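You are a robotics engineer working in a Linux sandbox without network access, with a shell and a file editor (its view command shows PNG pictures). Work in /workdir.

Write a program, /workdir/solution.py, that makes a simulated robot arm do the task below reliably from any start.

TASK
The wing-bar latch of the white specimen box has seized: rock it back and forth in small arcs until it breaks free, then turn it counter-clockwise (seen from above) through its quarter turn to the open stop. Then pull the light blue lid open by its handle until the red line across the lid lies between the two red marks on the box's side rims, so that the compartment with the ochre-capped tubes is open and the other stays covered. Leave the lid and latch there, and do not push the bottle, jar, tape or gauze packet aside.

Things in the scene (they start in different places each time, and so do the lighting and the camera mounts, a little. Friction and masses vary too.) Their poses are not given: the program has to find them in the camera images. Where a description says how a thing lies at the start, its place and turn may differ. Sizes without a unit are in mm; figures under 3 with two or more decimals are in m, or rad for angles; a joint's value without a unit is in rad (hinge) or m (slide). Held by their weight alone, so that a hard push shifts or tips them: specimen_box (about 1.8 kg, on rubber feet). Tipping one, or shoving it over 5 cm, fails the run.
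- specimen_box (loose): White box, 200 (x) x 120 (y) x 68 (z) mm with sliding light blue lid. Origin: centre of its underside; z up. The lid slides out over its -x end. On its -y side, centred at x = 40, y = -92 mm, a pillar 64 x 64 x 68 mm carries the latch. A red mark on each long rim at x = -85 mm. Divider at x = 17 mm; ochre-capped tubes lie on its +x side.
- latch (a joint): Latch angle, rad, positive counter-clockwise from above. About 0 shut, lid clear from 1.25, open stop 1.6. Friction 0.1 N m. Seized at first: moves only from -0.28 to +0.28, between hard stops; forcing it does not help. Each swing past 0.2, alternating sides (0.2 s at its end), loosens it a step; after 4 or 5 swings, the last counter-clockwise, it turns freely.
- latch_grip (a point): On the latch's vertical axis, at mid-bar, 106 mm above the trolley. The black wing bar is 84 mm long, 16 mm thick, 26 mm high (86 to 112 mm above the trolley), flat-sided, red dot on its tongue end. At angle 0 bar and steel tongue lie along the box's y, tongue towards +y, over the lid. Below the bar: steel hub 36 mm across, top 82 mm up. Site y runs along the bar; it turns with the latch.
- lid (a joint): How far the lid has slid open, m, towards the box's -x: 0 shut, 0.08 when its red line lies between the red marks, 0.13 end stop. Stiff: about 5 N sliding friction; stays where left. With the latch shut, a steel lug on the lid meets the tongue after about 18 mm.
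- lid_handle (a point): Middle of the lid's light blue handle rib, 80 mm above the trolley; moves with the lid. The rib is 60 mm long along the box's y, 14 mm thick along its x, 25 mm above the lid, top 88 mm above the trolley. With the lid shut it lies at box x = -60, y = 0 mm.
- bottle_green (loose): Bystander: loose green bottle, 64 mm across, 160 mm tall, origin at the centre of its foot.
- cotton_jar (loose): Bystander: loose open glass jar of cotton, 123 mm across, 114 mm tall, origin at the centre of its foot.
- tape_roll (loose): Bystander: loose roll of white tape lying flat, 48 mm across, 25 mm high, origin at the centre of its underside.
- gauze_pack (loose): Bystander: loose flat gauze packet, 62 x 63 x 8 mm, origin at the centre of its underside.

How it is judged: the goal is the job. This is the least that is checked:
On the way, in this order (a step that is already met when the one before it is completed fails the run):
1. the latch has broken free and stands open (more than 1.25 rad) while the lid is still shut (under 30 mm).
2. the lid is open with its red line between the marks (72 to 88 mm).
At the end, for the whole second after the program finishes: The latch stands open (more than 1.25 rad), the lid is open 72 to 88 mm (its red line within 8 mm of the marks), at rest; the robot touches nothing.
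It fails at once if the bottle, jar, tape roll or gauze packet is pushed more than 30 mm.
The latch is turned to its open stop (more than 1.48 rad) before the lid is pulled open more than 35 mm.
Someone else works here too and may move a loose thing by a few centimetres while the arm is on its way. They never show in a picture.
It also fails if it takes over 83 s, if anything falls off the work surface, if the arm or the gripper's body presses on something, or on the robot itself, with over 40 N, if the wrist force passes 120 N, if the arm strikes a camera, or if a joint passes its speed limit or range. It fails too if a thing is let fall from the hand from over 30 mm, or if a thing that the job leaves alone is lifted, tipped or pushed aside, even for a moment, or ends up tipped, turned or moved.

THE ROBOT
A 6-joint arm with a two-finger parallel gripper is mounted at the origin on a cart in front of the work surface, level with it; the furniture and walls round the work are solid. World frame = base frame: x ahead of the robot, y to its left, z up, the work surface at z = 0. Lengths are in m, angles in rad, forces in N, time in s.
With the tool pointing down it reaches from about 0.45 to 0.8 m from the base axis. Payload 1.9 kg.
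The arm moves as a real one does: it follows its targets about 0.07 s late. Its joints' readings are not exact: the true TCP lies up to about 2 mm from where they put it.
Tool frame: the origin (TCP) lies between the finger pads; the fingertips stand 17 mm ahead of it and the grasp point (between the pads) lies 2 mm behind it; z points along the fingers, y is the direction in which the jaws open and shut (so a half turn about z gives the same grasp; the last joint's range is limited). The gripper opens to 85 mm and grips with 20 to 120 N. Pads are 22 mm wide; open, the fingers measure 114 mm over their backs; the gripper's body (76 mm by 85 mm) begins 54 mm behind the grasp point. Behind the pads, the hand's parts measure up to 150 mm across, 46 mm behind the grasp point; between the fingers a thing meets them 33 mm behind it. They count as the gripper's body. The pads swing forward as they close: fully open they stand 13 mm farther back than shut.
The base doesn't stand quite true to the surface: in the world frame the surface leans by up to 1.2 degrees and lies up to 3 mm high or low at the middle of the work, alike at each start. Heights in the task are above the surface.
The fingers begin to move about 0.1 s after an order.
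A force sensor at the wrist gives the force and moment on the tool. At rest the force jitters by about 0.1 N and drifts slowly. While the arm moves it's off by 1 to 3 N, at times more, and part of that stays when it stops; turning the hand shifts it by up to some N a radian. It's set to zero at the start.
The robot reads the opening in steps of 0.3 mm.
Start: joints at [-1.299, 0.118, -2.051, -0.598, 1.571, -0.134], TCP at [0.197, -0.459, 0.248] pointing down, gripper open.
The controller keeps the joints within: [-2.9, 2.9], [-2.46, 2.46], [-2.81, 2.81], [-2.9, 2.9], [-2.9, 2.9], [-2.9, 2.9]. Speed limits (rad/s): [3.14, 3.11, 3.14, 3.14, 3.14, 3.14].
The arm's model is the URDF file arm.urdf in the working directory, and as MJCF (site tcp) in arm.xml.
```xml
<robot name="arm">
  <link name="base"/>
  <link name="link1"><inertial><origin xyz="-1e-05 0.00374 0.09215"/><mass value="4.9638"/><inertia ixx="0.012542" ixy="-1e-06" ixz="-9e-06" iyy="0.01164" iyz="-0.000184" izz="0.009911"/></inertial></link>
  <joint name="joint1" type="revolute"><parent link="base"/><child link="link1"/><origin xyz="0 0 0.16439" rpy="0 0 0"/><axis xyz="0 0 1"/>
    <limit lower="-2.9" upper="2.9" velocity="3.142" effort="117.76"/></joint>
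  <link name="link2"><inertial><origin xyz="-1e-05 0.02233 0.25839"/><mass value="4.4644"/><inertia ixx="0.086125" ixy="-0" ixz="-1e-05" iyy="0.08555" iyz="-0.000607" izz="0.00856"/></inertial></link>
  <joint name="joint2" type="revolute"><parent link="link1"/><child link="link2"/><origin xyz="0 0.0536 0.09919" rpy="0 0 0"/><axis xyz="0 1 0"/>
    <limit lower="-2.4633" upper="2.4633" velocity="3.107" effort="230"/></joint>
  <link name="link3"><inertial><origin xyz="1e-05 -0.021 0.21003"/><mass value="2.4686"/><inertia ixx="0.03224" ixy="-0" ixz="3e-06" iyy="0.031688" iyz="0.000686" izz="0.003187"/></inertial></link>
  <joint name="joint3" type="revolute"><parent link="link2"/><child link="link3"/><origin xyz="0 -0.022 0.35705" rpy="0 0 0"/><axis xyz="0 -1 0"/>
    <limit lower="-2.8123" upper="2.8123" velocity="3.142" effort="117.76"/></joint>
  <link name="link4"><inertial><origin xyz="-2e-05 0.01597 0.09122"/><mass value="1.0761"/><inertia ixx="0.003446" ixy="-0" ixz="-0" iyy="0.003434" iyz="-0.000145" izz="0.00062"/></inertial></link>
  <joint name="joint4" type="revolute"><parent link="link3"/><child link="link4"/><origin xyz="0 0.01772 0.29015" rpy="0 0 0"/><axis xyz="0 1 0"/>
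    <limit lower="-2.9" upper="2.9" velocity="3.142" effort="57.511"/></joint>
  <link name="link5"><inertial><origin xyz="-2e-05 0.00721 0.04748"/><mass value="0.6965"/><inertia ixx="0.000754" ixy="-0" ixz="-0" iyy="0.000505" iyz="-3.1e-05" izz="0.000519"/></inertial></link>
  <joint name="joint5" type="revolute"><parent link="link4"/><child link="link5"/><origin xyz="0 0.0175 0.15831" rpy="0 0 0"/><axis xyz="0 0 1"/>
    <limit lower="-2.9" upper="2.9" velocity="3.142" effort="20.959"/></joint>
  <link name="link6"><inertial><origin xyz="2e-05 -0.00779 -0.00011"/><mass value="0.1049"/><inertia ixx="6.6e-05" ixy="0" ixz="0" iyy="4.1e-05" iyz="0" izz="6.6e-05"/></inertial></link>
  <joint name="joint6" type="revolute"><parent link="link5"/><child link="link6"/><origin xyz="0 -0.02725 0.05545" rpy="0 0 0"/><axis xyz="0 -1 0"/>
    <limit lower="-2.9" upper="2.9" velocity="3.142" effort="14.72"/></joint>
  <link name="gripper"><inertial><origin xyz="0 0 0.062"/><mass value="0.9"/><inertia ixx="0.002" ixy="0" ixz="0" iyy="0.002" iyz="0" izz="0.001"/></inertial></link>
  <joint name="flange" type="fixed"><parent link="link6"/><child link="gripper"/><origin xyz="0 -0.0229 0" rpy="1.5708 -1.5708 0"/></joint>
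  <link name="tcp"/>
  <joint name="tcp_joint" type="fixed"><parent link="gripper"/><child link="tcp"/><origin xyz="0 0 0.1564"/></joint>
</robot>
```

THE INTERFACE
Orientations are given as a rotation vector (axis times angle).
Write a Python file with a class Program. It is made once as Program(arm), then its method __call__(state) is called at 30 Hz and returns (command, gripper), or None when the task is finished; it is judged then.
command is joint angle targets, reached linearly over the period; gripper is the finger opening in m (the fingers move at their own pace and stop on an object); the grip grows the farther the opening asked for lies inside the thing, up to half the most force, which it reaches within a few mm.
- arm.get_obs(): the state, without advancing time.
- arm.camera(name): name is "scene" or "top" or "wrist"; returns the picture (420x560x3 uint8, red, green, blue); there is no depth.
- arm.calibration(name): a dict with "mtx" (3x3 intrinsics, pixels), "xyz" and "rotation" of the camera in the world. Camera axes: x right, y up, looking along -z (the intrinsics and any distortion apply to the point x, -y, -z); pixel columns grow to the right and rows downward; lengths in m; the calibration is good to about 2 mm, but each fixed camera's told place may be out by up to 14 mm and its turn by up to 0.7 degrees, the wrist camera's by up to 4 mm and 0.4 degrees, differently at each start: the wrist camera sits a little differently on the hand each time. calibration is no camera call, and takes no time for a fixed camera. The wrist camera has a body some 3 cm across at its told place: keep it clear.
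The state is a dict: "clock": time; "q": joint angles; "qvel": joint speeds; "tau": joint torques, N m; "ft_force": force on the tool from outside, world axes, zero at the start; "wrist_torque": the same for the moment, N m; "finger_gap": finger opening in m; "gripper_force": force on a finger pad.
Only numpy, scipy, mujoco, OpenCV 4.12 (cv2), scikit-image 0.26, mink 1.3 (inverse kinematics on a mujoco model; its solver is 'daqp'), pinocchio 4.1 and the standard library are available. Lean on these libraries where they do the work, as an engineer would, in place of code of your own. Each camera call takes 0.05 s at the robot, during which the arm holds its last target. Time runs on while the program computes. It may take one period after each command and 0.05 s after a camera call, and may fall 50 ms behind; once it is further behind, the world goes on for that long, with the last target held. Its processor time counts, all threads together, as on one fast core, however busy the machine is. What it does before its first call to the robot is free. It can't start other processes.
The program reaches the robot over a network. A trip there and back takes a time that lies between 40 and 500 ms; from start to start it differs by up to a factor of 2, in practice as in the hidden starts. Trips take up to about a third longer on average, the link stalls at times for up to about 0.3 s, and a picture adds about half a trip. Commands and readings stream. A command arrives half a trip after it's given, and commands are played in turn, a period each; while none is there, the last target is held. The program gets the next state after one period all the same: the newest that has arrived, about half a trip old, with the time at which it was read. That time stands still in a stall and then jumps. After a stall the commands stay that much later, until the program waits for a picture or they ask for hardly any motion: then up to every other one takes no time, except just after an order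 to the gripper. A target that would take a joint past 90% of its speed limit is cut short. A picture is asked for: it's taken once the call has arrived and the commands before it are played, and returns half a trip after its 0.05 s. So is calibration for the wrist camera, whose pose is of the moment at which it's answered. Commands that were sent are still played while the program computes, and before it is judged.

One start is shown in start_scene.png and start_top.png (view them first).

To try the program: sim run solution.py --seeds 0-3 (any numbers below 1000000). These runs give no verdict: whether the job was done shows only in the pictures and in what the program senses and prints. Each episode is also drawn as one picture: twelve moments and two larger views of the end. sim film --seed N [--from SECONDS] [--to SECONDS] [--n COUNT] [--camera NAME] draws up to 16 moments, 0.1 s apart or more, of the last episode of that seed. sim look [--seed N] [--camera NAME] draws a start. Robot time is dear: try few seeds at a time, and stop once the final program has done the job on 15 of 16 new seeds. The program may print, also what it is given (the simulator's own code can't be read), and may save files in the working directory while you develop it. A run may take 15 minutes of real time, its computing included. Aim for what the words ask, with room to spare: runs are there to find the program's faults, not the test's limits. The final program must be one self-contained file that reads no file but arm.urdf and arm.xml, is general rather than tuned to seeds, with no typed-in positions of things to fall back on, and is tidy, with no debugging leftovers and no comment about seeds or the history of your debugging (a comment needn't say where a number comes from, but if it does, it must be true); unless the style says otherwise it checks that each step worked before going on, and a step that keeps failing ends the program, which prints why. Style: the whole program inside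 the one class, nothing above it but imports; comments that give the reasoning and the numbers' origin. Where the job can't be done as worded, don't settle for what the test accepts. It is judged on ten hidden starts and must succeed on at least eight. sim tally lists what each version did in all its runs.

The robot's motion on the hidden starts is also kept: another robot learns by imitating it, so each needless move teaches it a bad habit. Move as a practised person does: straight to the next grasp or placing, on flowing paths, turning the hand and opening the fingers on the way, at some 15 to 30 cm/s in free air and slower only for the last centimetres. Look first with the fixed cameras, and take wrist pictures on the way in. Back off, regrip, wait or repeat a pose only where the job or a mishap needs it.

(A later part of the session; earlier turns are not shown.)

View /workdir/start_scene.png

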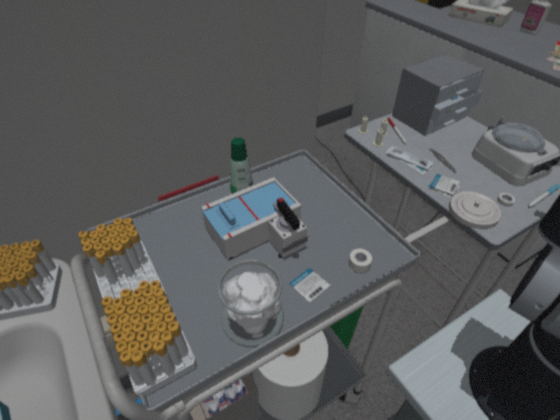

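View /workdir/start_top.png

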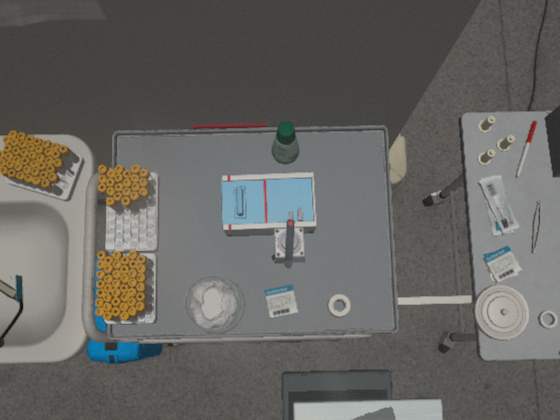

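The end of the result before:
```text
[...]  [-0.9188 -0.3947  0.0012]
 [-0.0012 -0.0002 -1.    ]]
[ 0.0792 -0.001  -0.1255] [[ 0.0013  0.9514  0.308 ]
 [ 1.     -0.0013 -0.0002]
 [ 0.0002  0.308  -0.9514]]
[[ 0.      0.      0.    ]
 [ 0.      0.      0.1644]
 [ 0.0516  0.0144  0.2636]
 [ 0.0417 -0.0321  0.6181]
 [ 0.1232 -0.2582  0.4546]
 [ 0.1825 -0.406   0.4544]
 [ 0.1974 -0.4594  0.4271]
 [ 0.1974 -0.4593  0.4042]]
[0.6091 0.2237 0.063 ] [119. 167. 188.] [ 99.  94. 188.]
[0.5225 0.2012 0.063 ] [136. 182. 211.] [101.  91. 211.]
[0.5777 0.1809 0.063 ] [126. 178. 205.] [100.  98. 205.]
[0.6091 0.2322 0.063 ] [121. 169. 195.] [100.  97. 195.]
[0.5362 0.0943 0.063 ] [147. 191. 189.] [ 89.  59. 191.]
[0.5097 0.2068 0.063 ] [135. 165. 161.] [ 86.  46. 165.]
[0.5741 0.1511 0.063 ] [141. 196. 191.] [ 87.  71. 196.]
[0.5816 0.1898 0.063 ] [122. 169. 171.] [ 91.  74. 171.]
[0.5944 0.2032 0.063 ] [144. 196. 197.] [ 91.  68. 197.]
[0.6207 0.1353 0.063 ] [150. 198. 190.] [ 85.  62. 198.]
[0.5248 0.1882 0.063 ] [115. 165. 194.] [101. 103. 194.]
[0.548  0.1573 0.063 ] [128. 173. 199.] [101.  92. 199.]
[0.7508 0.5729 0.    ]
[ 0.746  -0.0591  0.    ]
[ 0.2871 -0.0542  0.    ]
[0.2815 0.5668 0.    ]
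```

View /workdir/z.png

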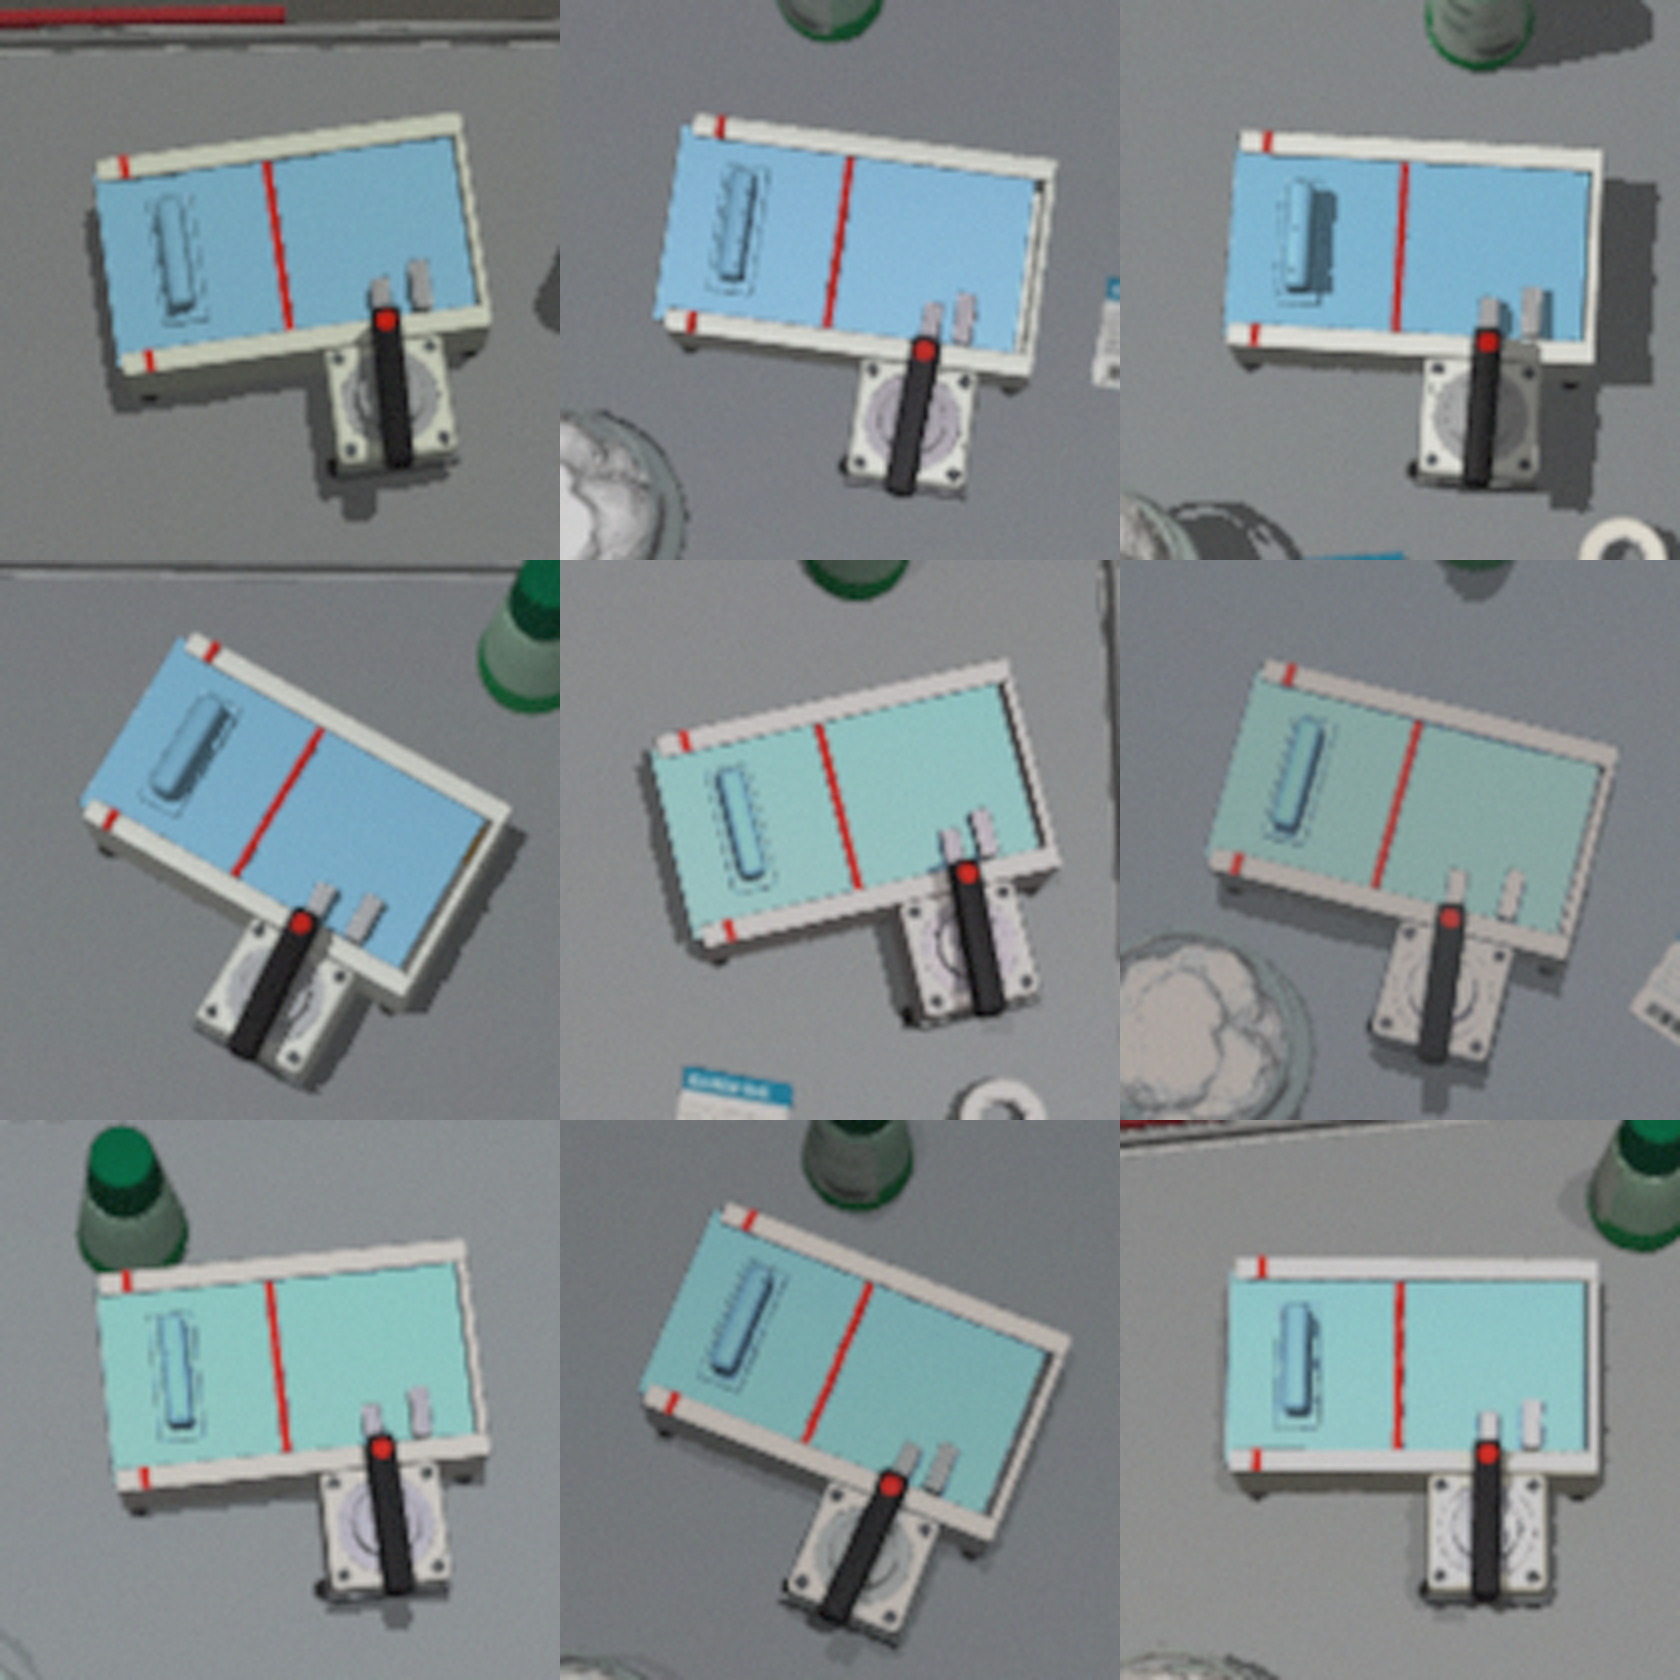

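```bash
cd /workdir; cat > probe2.py <<'E'
import numpy as np, cv2, pickle, time, mujoco, mink
from scipy.spatial.transform import Rotation as R
class Program:
    def __init__(s, arm):
        s.arm=arm; s.m=mujoco.MjModel.from_xml_path('arm.xml'); s.c=mink.Configuration(s.m)
        s.t=mink.FrameTask('tcp','site',1.,.3); s.g=s.run(); s.gap=.085; s.out=[]
    def __call__(s, st):
        s.st=st; return next(s.g,None)
    def ik(s,p):
        Rm=R.from_euler('z',p[3])*R.from_euler('x',np.pi)
        s.t.set_target(mink.SE3.from_rotation_and_translation(mink.SO3.from_matrix(Rm.as_matrix()),p[:3]))
        for _ in range(3): s.c.integrate_inplace(mink.solve_ik(s.c,[s.t],1.,'daqp',damping=1e-8,limits=[]),1.)
        return s.c.q.copy(), s.gap
    def move(s,p,T):
        a=s.p;p=np.array(p,float);n=int(T*30)
        cy=lambda p:np.array([np.hypot(p[0],p[1]),np.arctan2(p[1],p[0]),p[2],p[3]])
        for i in range(1,n+1):
            u=(1-np.cos(np.pi*i/n))/2; c=cy(a)*(1-u)+cy(p)*u
            yield s.ik(np.array([c[0]*np.cos(c[1]),c[0]*np.sin(c[1]),c[2],c[3]]))
        s.p=p
    def snap(s,n='wrist'):
        for _ in range(6): yield s.ik(s.p)
        im=s.arm.camera(n); s.out.append(dict(n=n,im=im,cal=s.arm.calibration(n),st=s.arm.get_obs(),qc=s.c.q.copy(),p=s.p))
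    def run(s):
        s.c.update(s.st['q']); T=s.c.get_transform_frame_to_world('tcp','site'); M=T.rotation().as_matrix()
        s.p=np.r_[T.translation(),np.arctan2(M[1,0],M[0,0])]
        yield from s.snap('top'); yield from s.snap()
        im,c=s.out[0]['im'],s.out[0]['cal']
        def bp(uv,z):
            K=c['mtx'];r=R.from_rotvec(c['rotation']).apply([(uv[0]-K[0,2])/K[0,0],-(uv[1]-K[1,2])/K[1,1],-1]);return c['xyz']+r*(z-c['xyz'][2])/r[2]
        h=cv2.cvtColor(im,cv2.COLOR_RGB2HSV)
        mk=((h[...,0]>75)&(h[...,0]<112)&(h[...,1]>35)&(h[...,2]>130)).astype(np.uint8);mk[:,:170]=0;mk[270:]=0
        mk=cv2.morphologyEx(mk,cv2.MORPH_CLOSE,np.ones((7,7)))
        n,l,st,ce=cv2.connectedComponentsWithStats(mk);i=1+np.argmax(st[1:,4])
        P=np.array([bp((u,v),.063) for v,u in zip(*np.nonzero(l==i))])[:,:2];o=P.mean(0);ex=np.linalg.svd(P-o,full_matrices=False)[2][0]
        if ex[1]>0:ex=-ex
        ey=np.array([-ex[1],ex[0]]);yaw=np.arctan2(ey[1],ey[0]);print(o,yaw)
        W=lambda x,y,z,a=0:np.r_[o+x*ex+y*ey,z,yaw+a]
        yield from s.move(W(.04,-.06,.24),3.5); yield from s.snap()
        s.gap=.045
        yield from s.move(W(.04,-.092,.16),1); yield from s.snap()
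        yield from s.move(W(.04,-.092,.16,1.57),1.5); yield from s.snap()
        yield from s.move(W(-.06,0,.19,0),1.5); yield from s.snap()
        s.gap=0
        yield from s.move(W(-.06,0,.21,0),1); yield from s.snap()
        yield from s.snap('top')
        pickle.dump(s.out,open('d/w%d.pkl'%(time.time()*1000%1e9),'wb'))
E
sim run probe2.py --seeds 2-5; cat > mont2.py <<'E'
import pickle,glob,cv2,numpy as np
D=[pickle.load(open(f,'rb')) for f in sorted(glob.glob('d/w*.pkl'))]
cv2.imwrite('z.png',np.vstack([np.hstack([d[k]['im'][:,:,::-1] for d in D]) for k in (2,3,4,5,6)]))
cv2.imwrite('z2.png',np.vstack([np.hstack([d[k]['im'][:,:,::-1] for d in D]) for k in (0,7)]))
E
python3 mont2.py; ls pics
```

View /workdir/z.png

View /workdir/z2.png

```text
seed 2: ran (15.46 s)
  peaks (forces smoothed over 0.04 s; joint_speed as a share of its limit): {'wrist_N': 1.01, 'joint_speed': 0.56}
  printed:
    [0.57706302 0.17995597] -0.05951672906689274
seed 3: ran (15.56 s)
  peaks (forces smoothed over 0.04 s; joint_speed as a share of its limit): {'wrist_N': 0.8, 'joint_speed': 0.55}
  printed:
    [0.52237962 0.20115216] -0.1390533770063394
seed 4: ran (14.66 s)
  peaks (forces smoothed over 0.04 s; joint_speed as a share of its limit): {'wrist_N': 1.8, 'joint_speed': 0.58}
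  printed:
    [0.574261   0.15151987] 0.0675831458225109
seed 5: ran (15.17 s)
  peaks (forces smoothed over 0.04 s; joint_speed as a share of its limit): {'wrist_N': 1.29, 'joint_speed': 0.6}
  printed:
    [0.53603884 0.09434573] 0.20380651446868323
seed 2 drawn, picture: /workdir/pics/film_16_2.png
seed 3 drawn, picture: /workdir/pics/film_16_3.png
seed 4 drawn, picture: /workdir/pics/film_16_4.png
seed 5 drawn, picture: /workdir/pics/film_16_5.png
4 run
film_16_2.png
film_16_3.png
film_16_4.png
film_16_5.png
```

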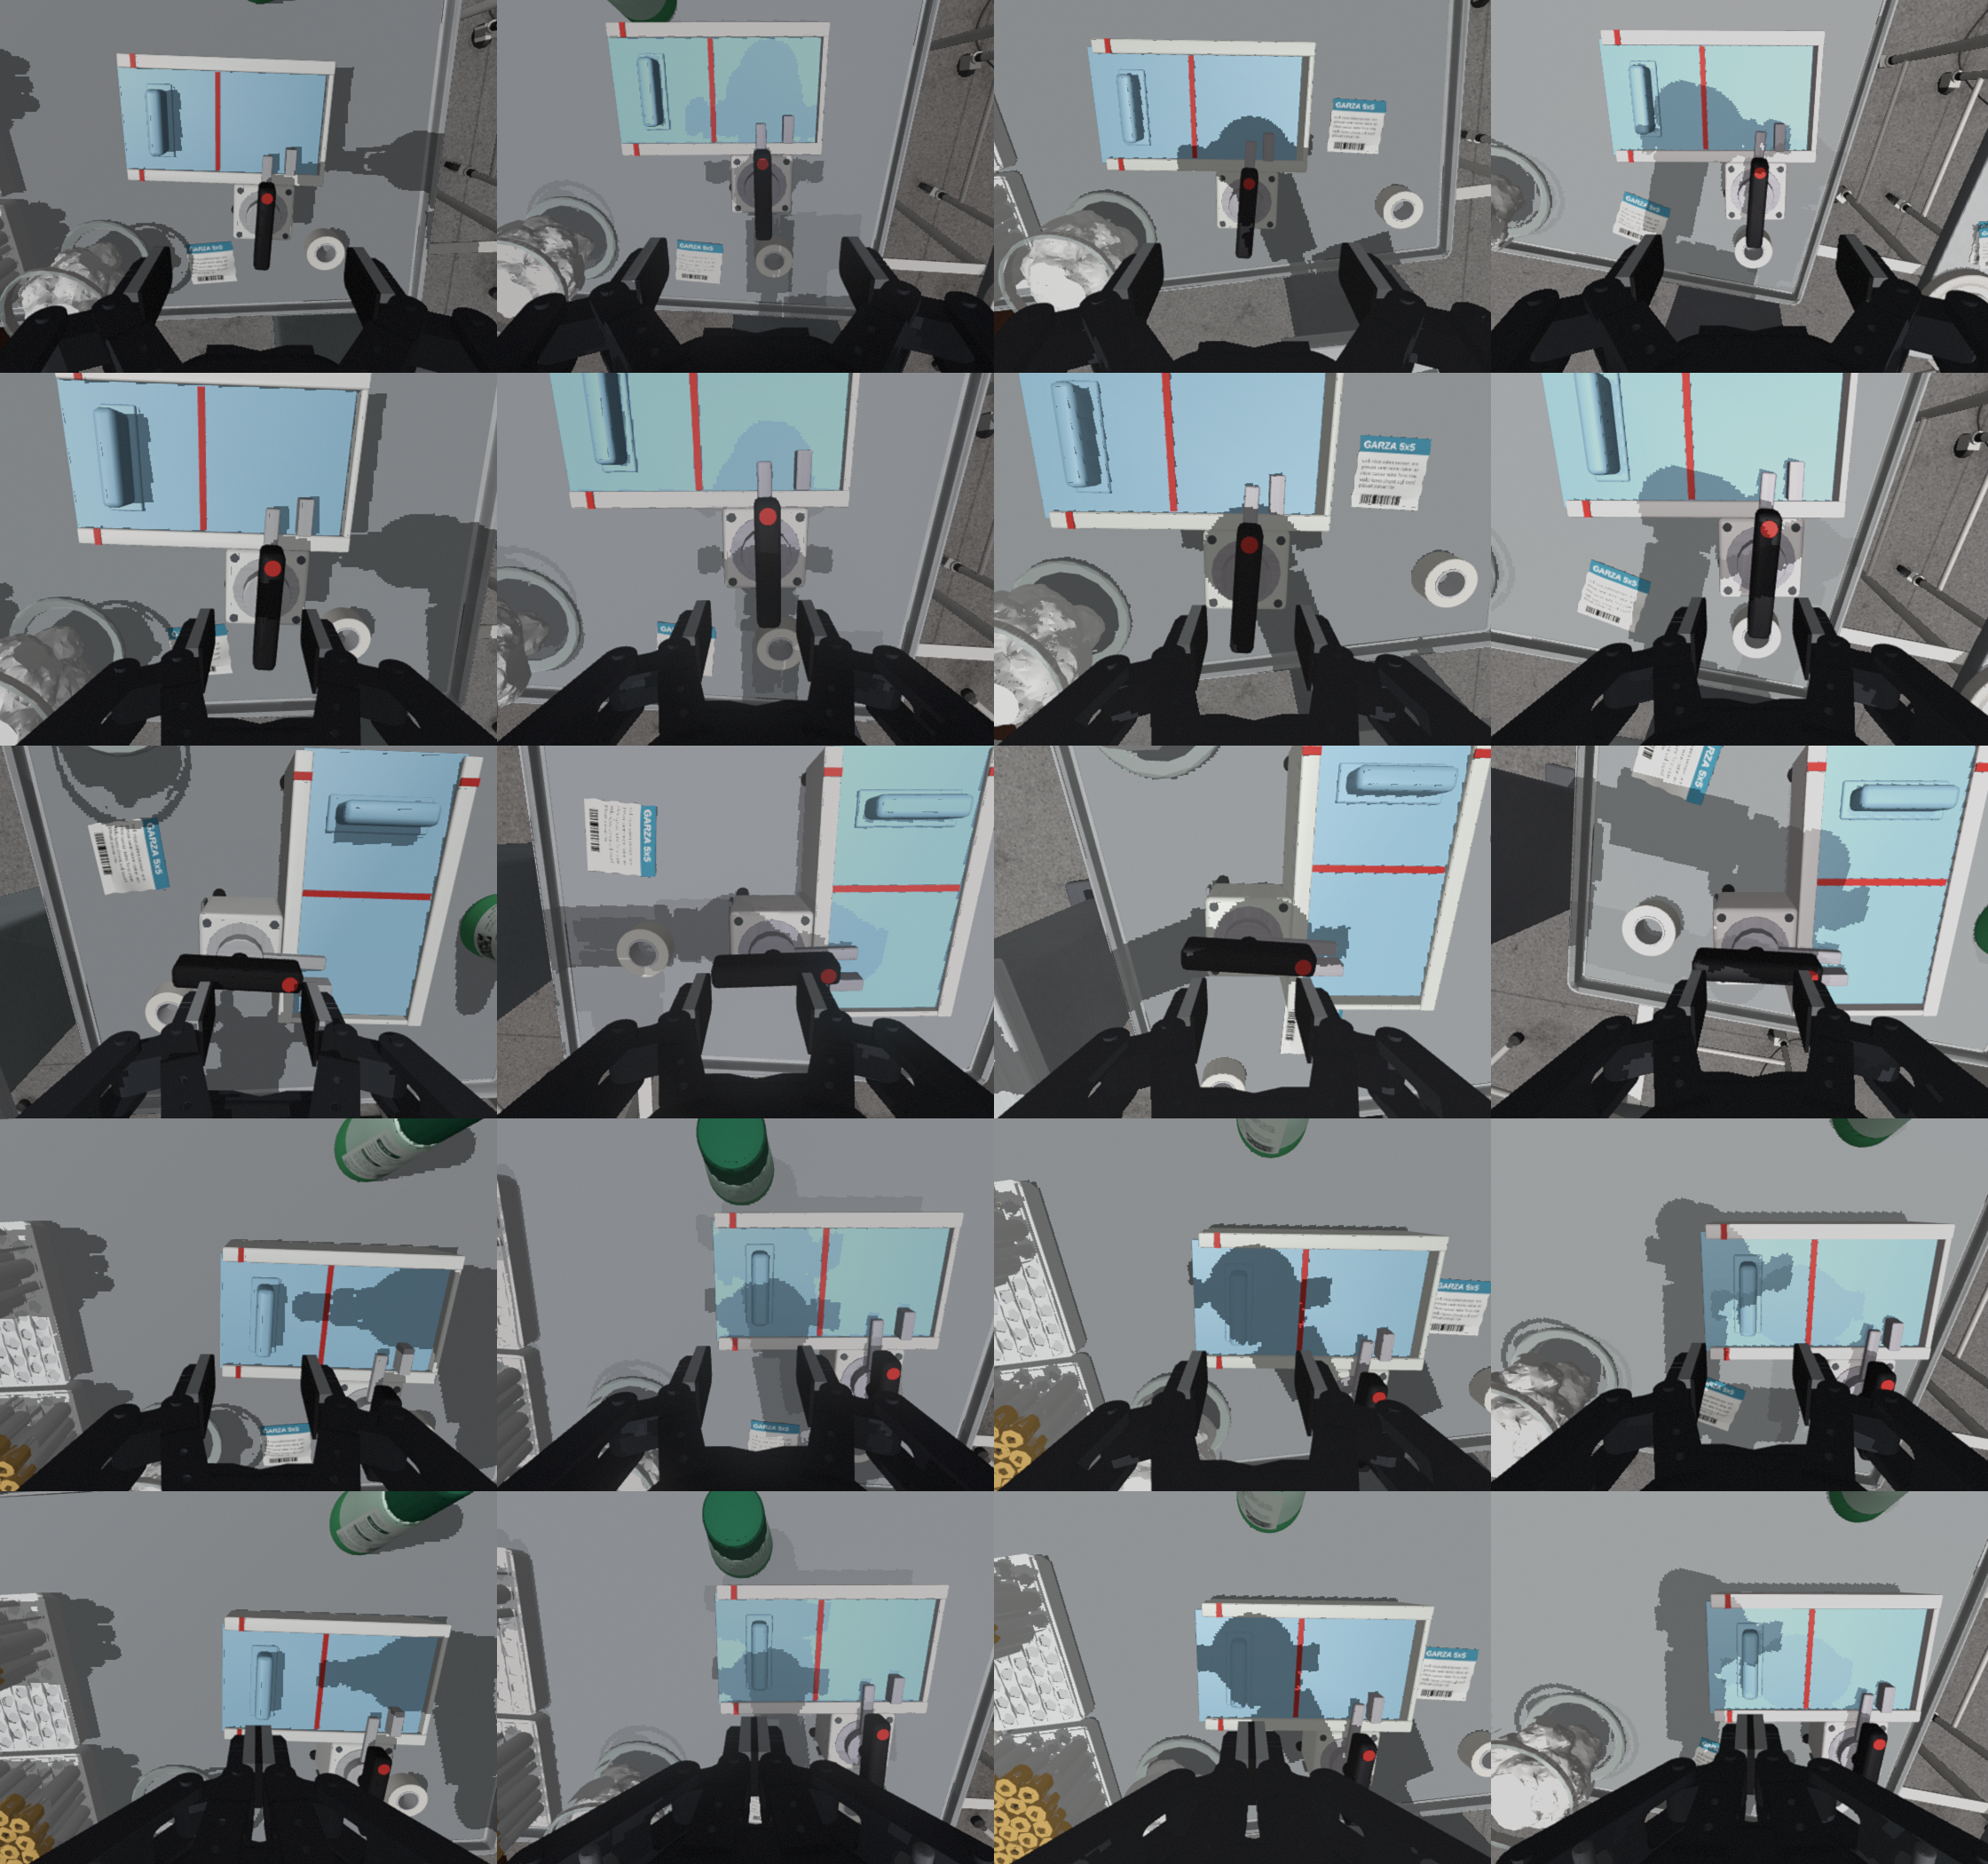

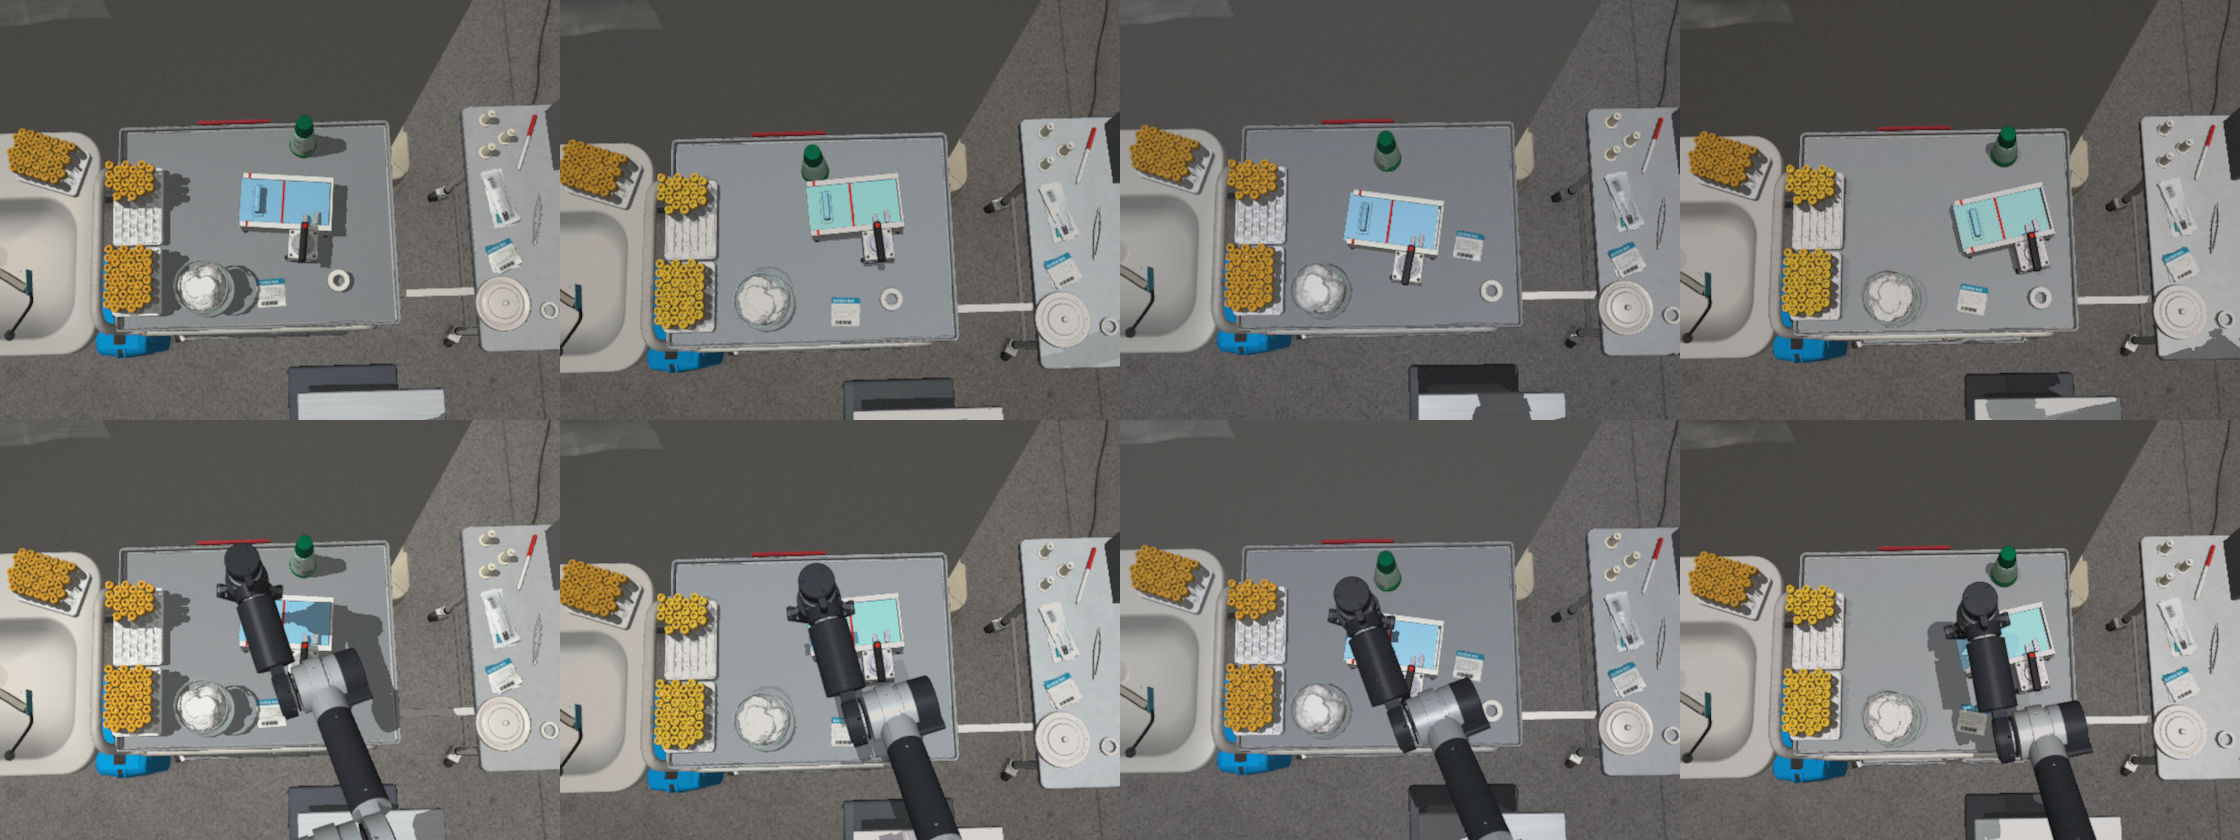

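```bash
cd /workdir; cat > g2.py <<'E'
import pickle,glob,cv2,numpy as np,mujoco
from scipy.spatial.transform import Rotation as R
np.set_printoptions(precision=5,suppress=True,linewidth=150)
D=[pickle.load(open(f,'rb')) for f in sorted(glob.glob('d/w*.pkl'))]
m=mujoco.MjModel.from_xml_path('arm.xml');d=mujoco.MjData(m)
for e in D[:2]:
  for x in e[1:7]:
    d.qpos[:]=x['st']['q'];mujoco.mj_kinematics(m,d)
    p=d.site_xpos[0];Rt=d.site_xmat[0].reshape(3,3);c=x['cal']
    print(Rt.T@(c['xyz']-p),R.from_matrix(Rt.T@R.from_rotvec(c['rotation']).as_matrix()).as_rotvec(),(p-x['p'][:3])*1e3,x['st']['finger_gap'],x['st']['ft_force'],x['st']['wrist_torque'])
cv2.imwrite('z.png',np.vstack([cv2.resize(D[k][3]['im'][:,:,::-1],None,fx=2.4,fy=2.4,interpolation=cv2.INTER_CUBIC) for k in (0,3)]))
F=[pickle.load(open(f,'rb'))['wrist'][0] for f in sorted(glob.glob('d/p*.pkl'))]
cv2.imwrite('z2.png',np.vstack([np.hstack([(255*(f[230:,:,::-1]/255.)**.6).astype(np.uint8) for f in F[i:i+3]]) for i in range(0,12,3)]))
E
python3 g2.py
```

View /workdir/z.png

View /workdir/z2.png

```text
[ 0.07918 -0.001   -0.12552] [2.05384 2.05119 0.32394] [-0.00253  0.00237 -0.09706] 0.084956 [ 0.09098 -0.16339  0.12577] [0.00358 0.00076 0.00388]
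[ 0.07918 -0.001   -0.12551] [2.05382 2.05118 0.32395] [-0.04434  0.13068  0.00833] 0.084956 [ 0.08514  0.20213 -0.04151] [-0.00321 -0.00727 -0.01075]
[ 0.07918 -0.001   -0.12552] [2.05383 2.05119 0.32394] [ 0.11921  0.01572 -0.31634] 0.045024 [0.10956 0.09716 0.11715] [ 0.00246 -0.00374 -0.00367]
[ 0.07918 -0.001   -0.12552] [2.05383 2.05118 0.32394] [-0.04427 -0.00247 -0.05876] 0.045024 [-0.386    0.22878  0.06383] [-0.00627  0.00214  0.00637]
[ 0.07917 -0.001   -0.12554] [2.05386 2.05119 0.32392] [-0.17211  0.21125  0.24032] 0.045024 [0.13375 0.18059 0.07109] [ 0.01119 -0.00847  0.00571]
[ 0.07918 -0.001   -0.12552] [2.05383 2.05118 0.32394] [-0.06801  0.24251  0.1031 ] 0.0 [ 0.03963  0.27919 -0.01622] [-0.01162  0.02357  0.00044]
[ 0.07918 -0.001   -0.12552] [2.05383 2.05118 0.32394] [-0.00193 -0.00034 -0.09159] 0.084956 [ 0.09771  0.08453 -0.12058] [-0.00662  0.00104 -0.00743]
[ 0.07918 -0.001   -0.12552] [2.05384 2.05118 0.32394] [-0.04249  0.21235 -0.00607] 0.084956 [ 0.69181 -0.10975 -0.07119] [ 0.00247 -0.01962  0.01051]
[ 0.07918 -0.001   -0.12552] [2.05383 2.05118 0.32394] [ 0.18766 -0.12394 -0.26705] 0.045024 [ 0.70575 -0.20661  0.06082] [-0.01499 -0.01883 -0.00486]
[ 0.07918 -0.001   -0.12552] [2.05384 2.05118 0.32394] [-0.06138 -0.14581 -0.38051] 0.045024 [ 0.96129  0.49007 -0.05047] [ 0.0086  -0.02244  0.0137 ]
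[ 0.07918 -0.001   -0.12552] [2.05383 2.05118 0.32395] [-0.20219  0.32221  0.18557] 0.045024 [ 0.54123 -0.34019  0.135  ] [ 0.00952 -0.01385  0.009  ]
[ 0.07918 -0.001   -0.12552] [2.05384 2.05118 0.32394] [-0.1106   0.34197  0.05728] 0.0 [ 0.64464 -0.19852  0.10708] [-0.00664 -0.02743 -0.0012 ]
```

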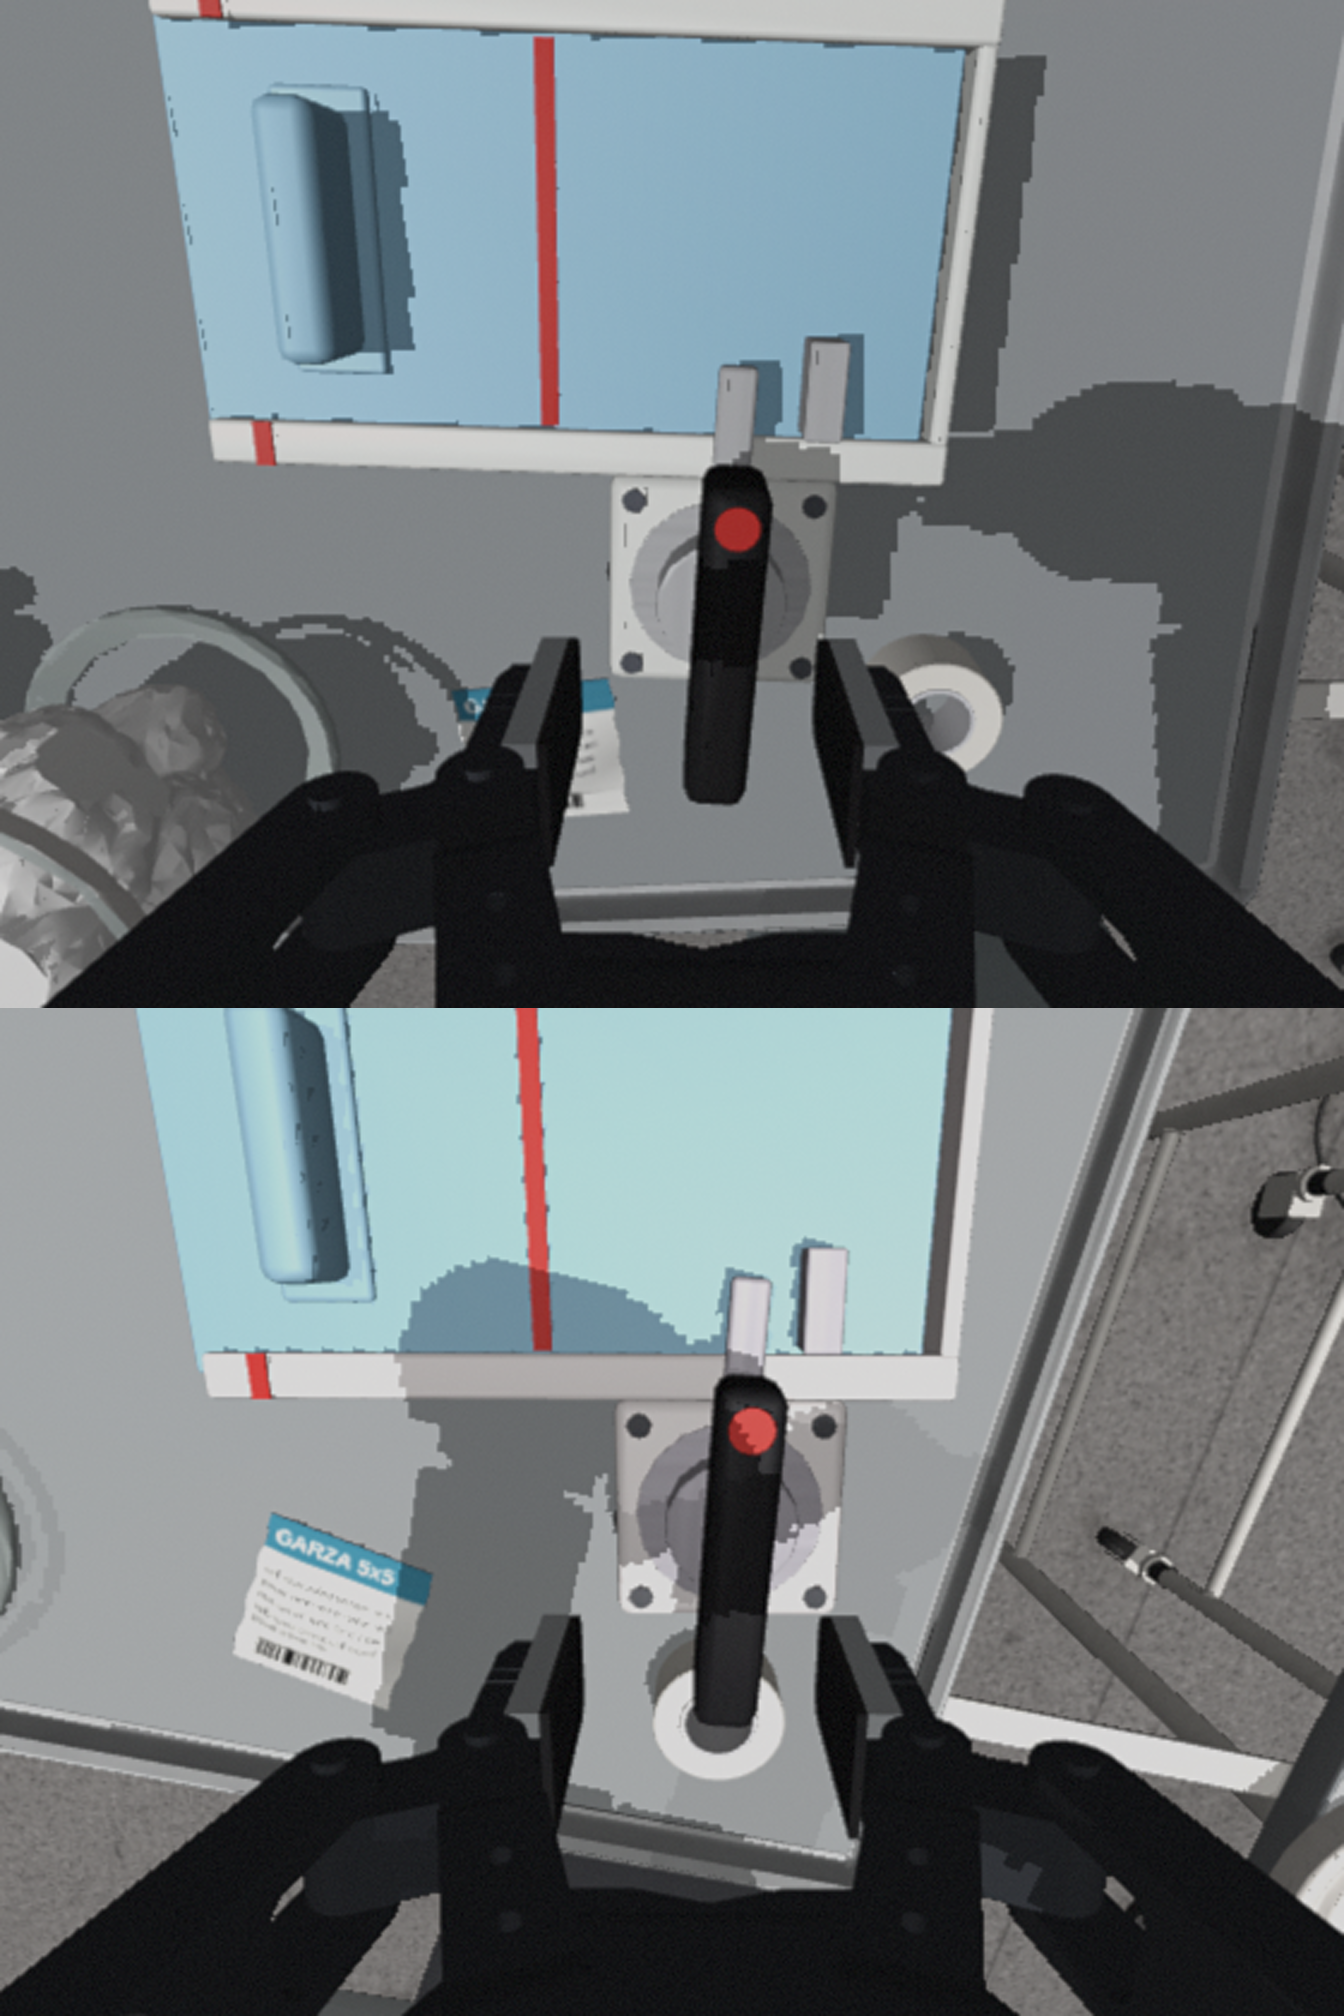

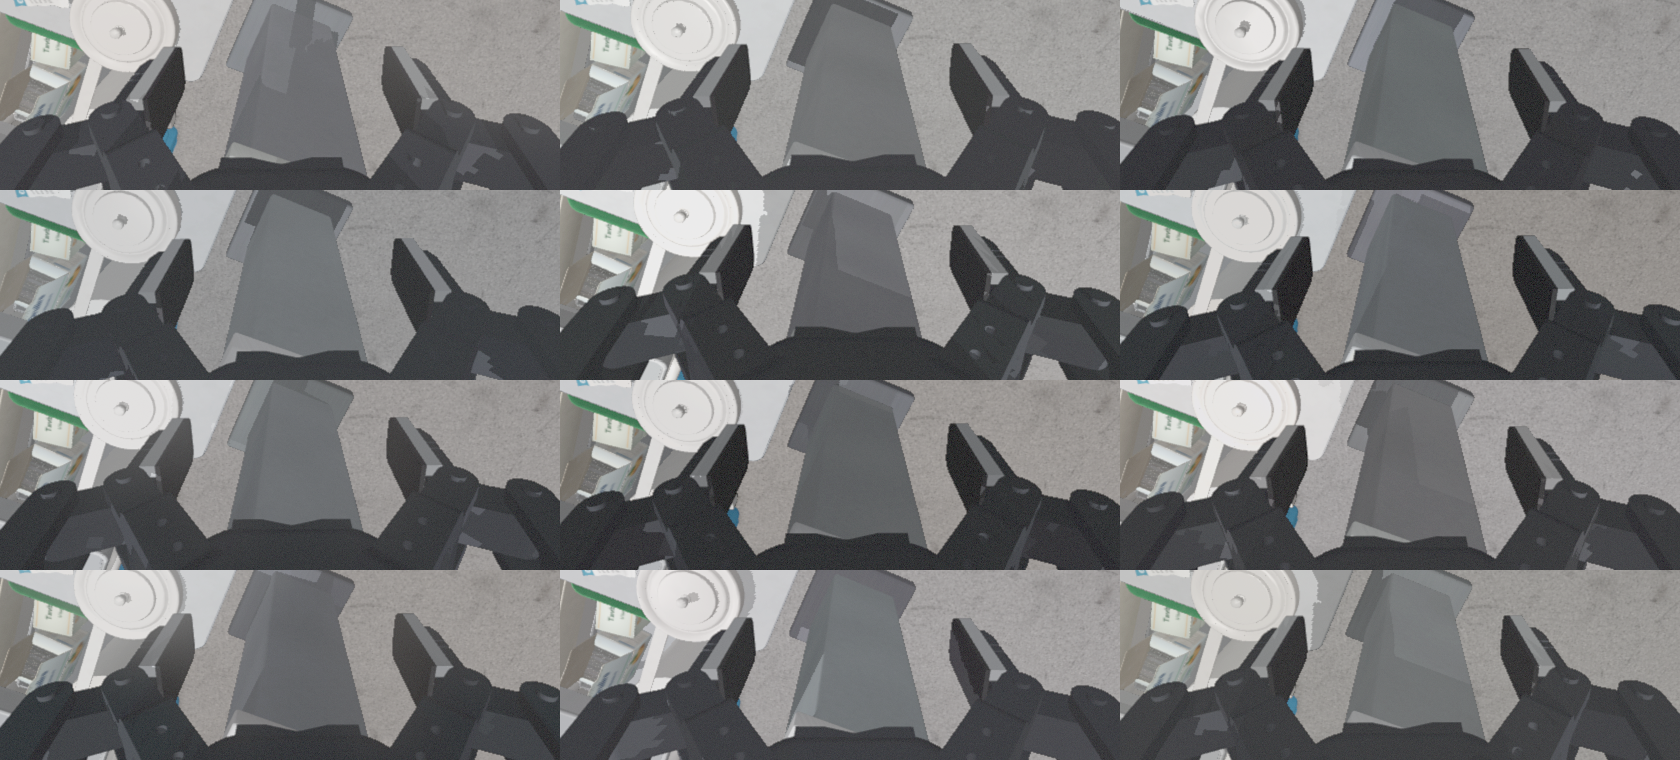

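```bash
cd /workdir; cat > g3.py <<'E'
import pickle,glob,cv2,numpy as np,mujoco
from scipy.spatial.transform import Rotation as R
from scipy.optimize import least_squares
np.set_printoptions(precision=2,suppress=True,linewidth=150)
D=[pickle.load(open(f,'rb')) for f in sorted(glob.glob('d/w*.pkl'))]
# rectified views on z=0.068 plane in the hand's nominal box frame
def proj(c,P):
    q=(P-c['xyz'])@R.from_rotvec(c['rotation']).as_matrix();K=c['mtx']
    return np.stack([K[0,2]+K[0,0]*q[...,0]/-q[...,2],K[1,2]-K[0,0]*q[...,1]/-q[...,2]],-1)
out=[]
for e,k in((D[0],2),(D[0],5),(D[2],3),(D[3],2)):
    x=e[k];p=e[5]['p'];ey=np.array([np.cos(p[3]),np.sin(p[3]),0]);ex=np.array([ey[1],-ey[0],0]);o=np.r_[p[:2],.068]+.06*ex
    X,Y=np.meshgrid(np.arange(-130,130,1/3)/1e3,np.arange(90,-150,-1/3)/1e3)
    uv=proj(x['cal'],o+X[...,None]*ex+Y[...,None]*ey).astype(np.float32)
    im=cv2.remap(x['im'][:,:,::-1],uv,None,cv2.INTER_CUBIC)
    im[::60,::4]=(0,255,255);im[::4,30::60]=(0,255,255);out.append(im)
cv2.imwrite('z.png',np.vstack([np.hstack(out[:2]),np.hstack(out[2:])]))
E
python3 g3.py; for s in $(seq 100 119); do sim look --seed $s --camera top; done | tail -3; ls pics
```

View /workdir/z.png

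```text
picture: /workdir/pics/look_18.png
picture: /workdir/pics/look_19.png
picture: /workdir/pics/look_20.png
film_16_2.png
film_16_3.png
film_16_4.png
film_16_5.png
look_1.png
look_10.png
look_11.png
look_12.png
look_13.png
look_14.png
look_15.png
look_16.png
look_17.png
look_18.png
look_19.png
look_2.png
look_20.png
look_3.png
look_4.png
look_5.png
look_6.png
look_7.png
look_8.png
look_9.png
```

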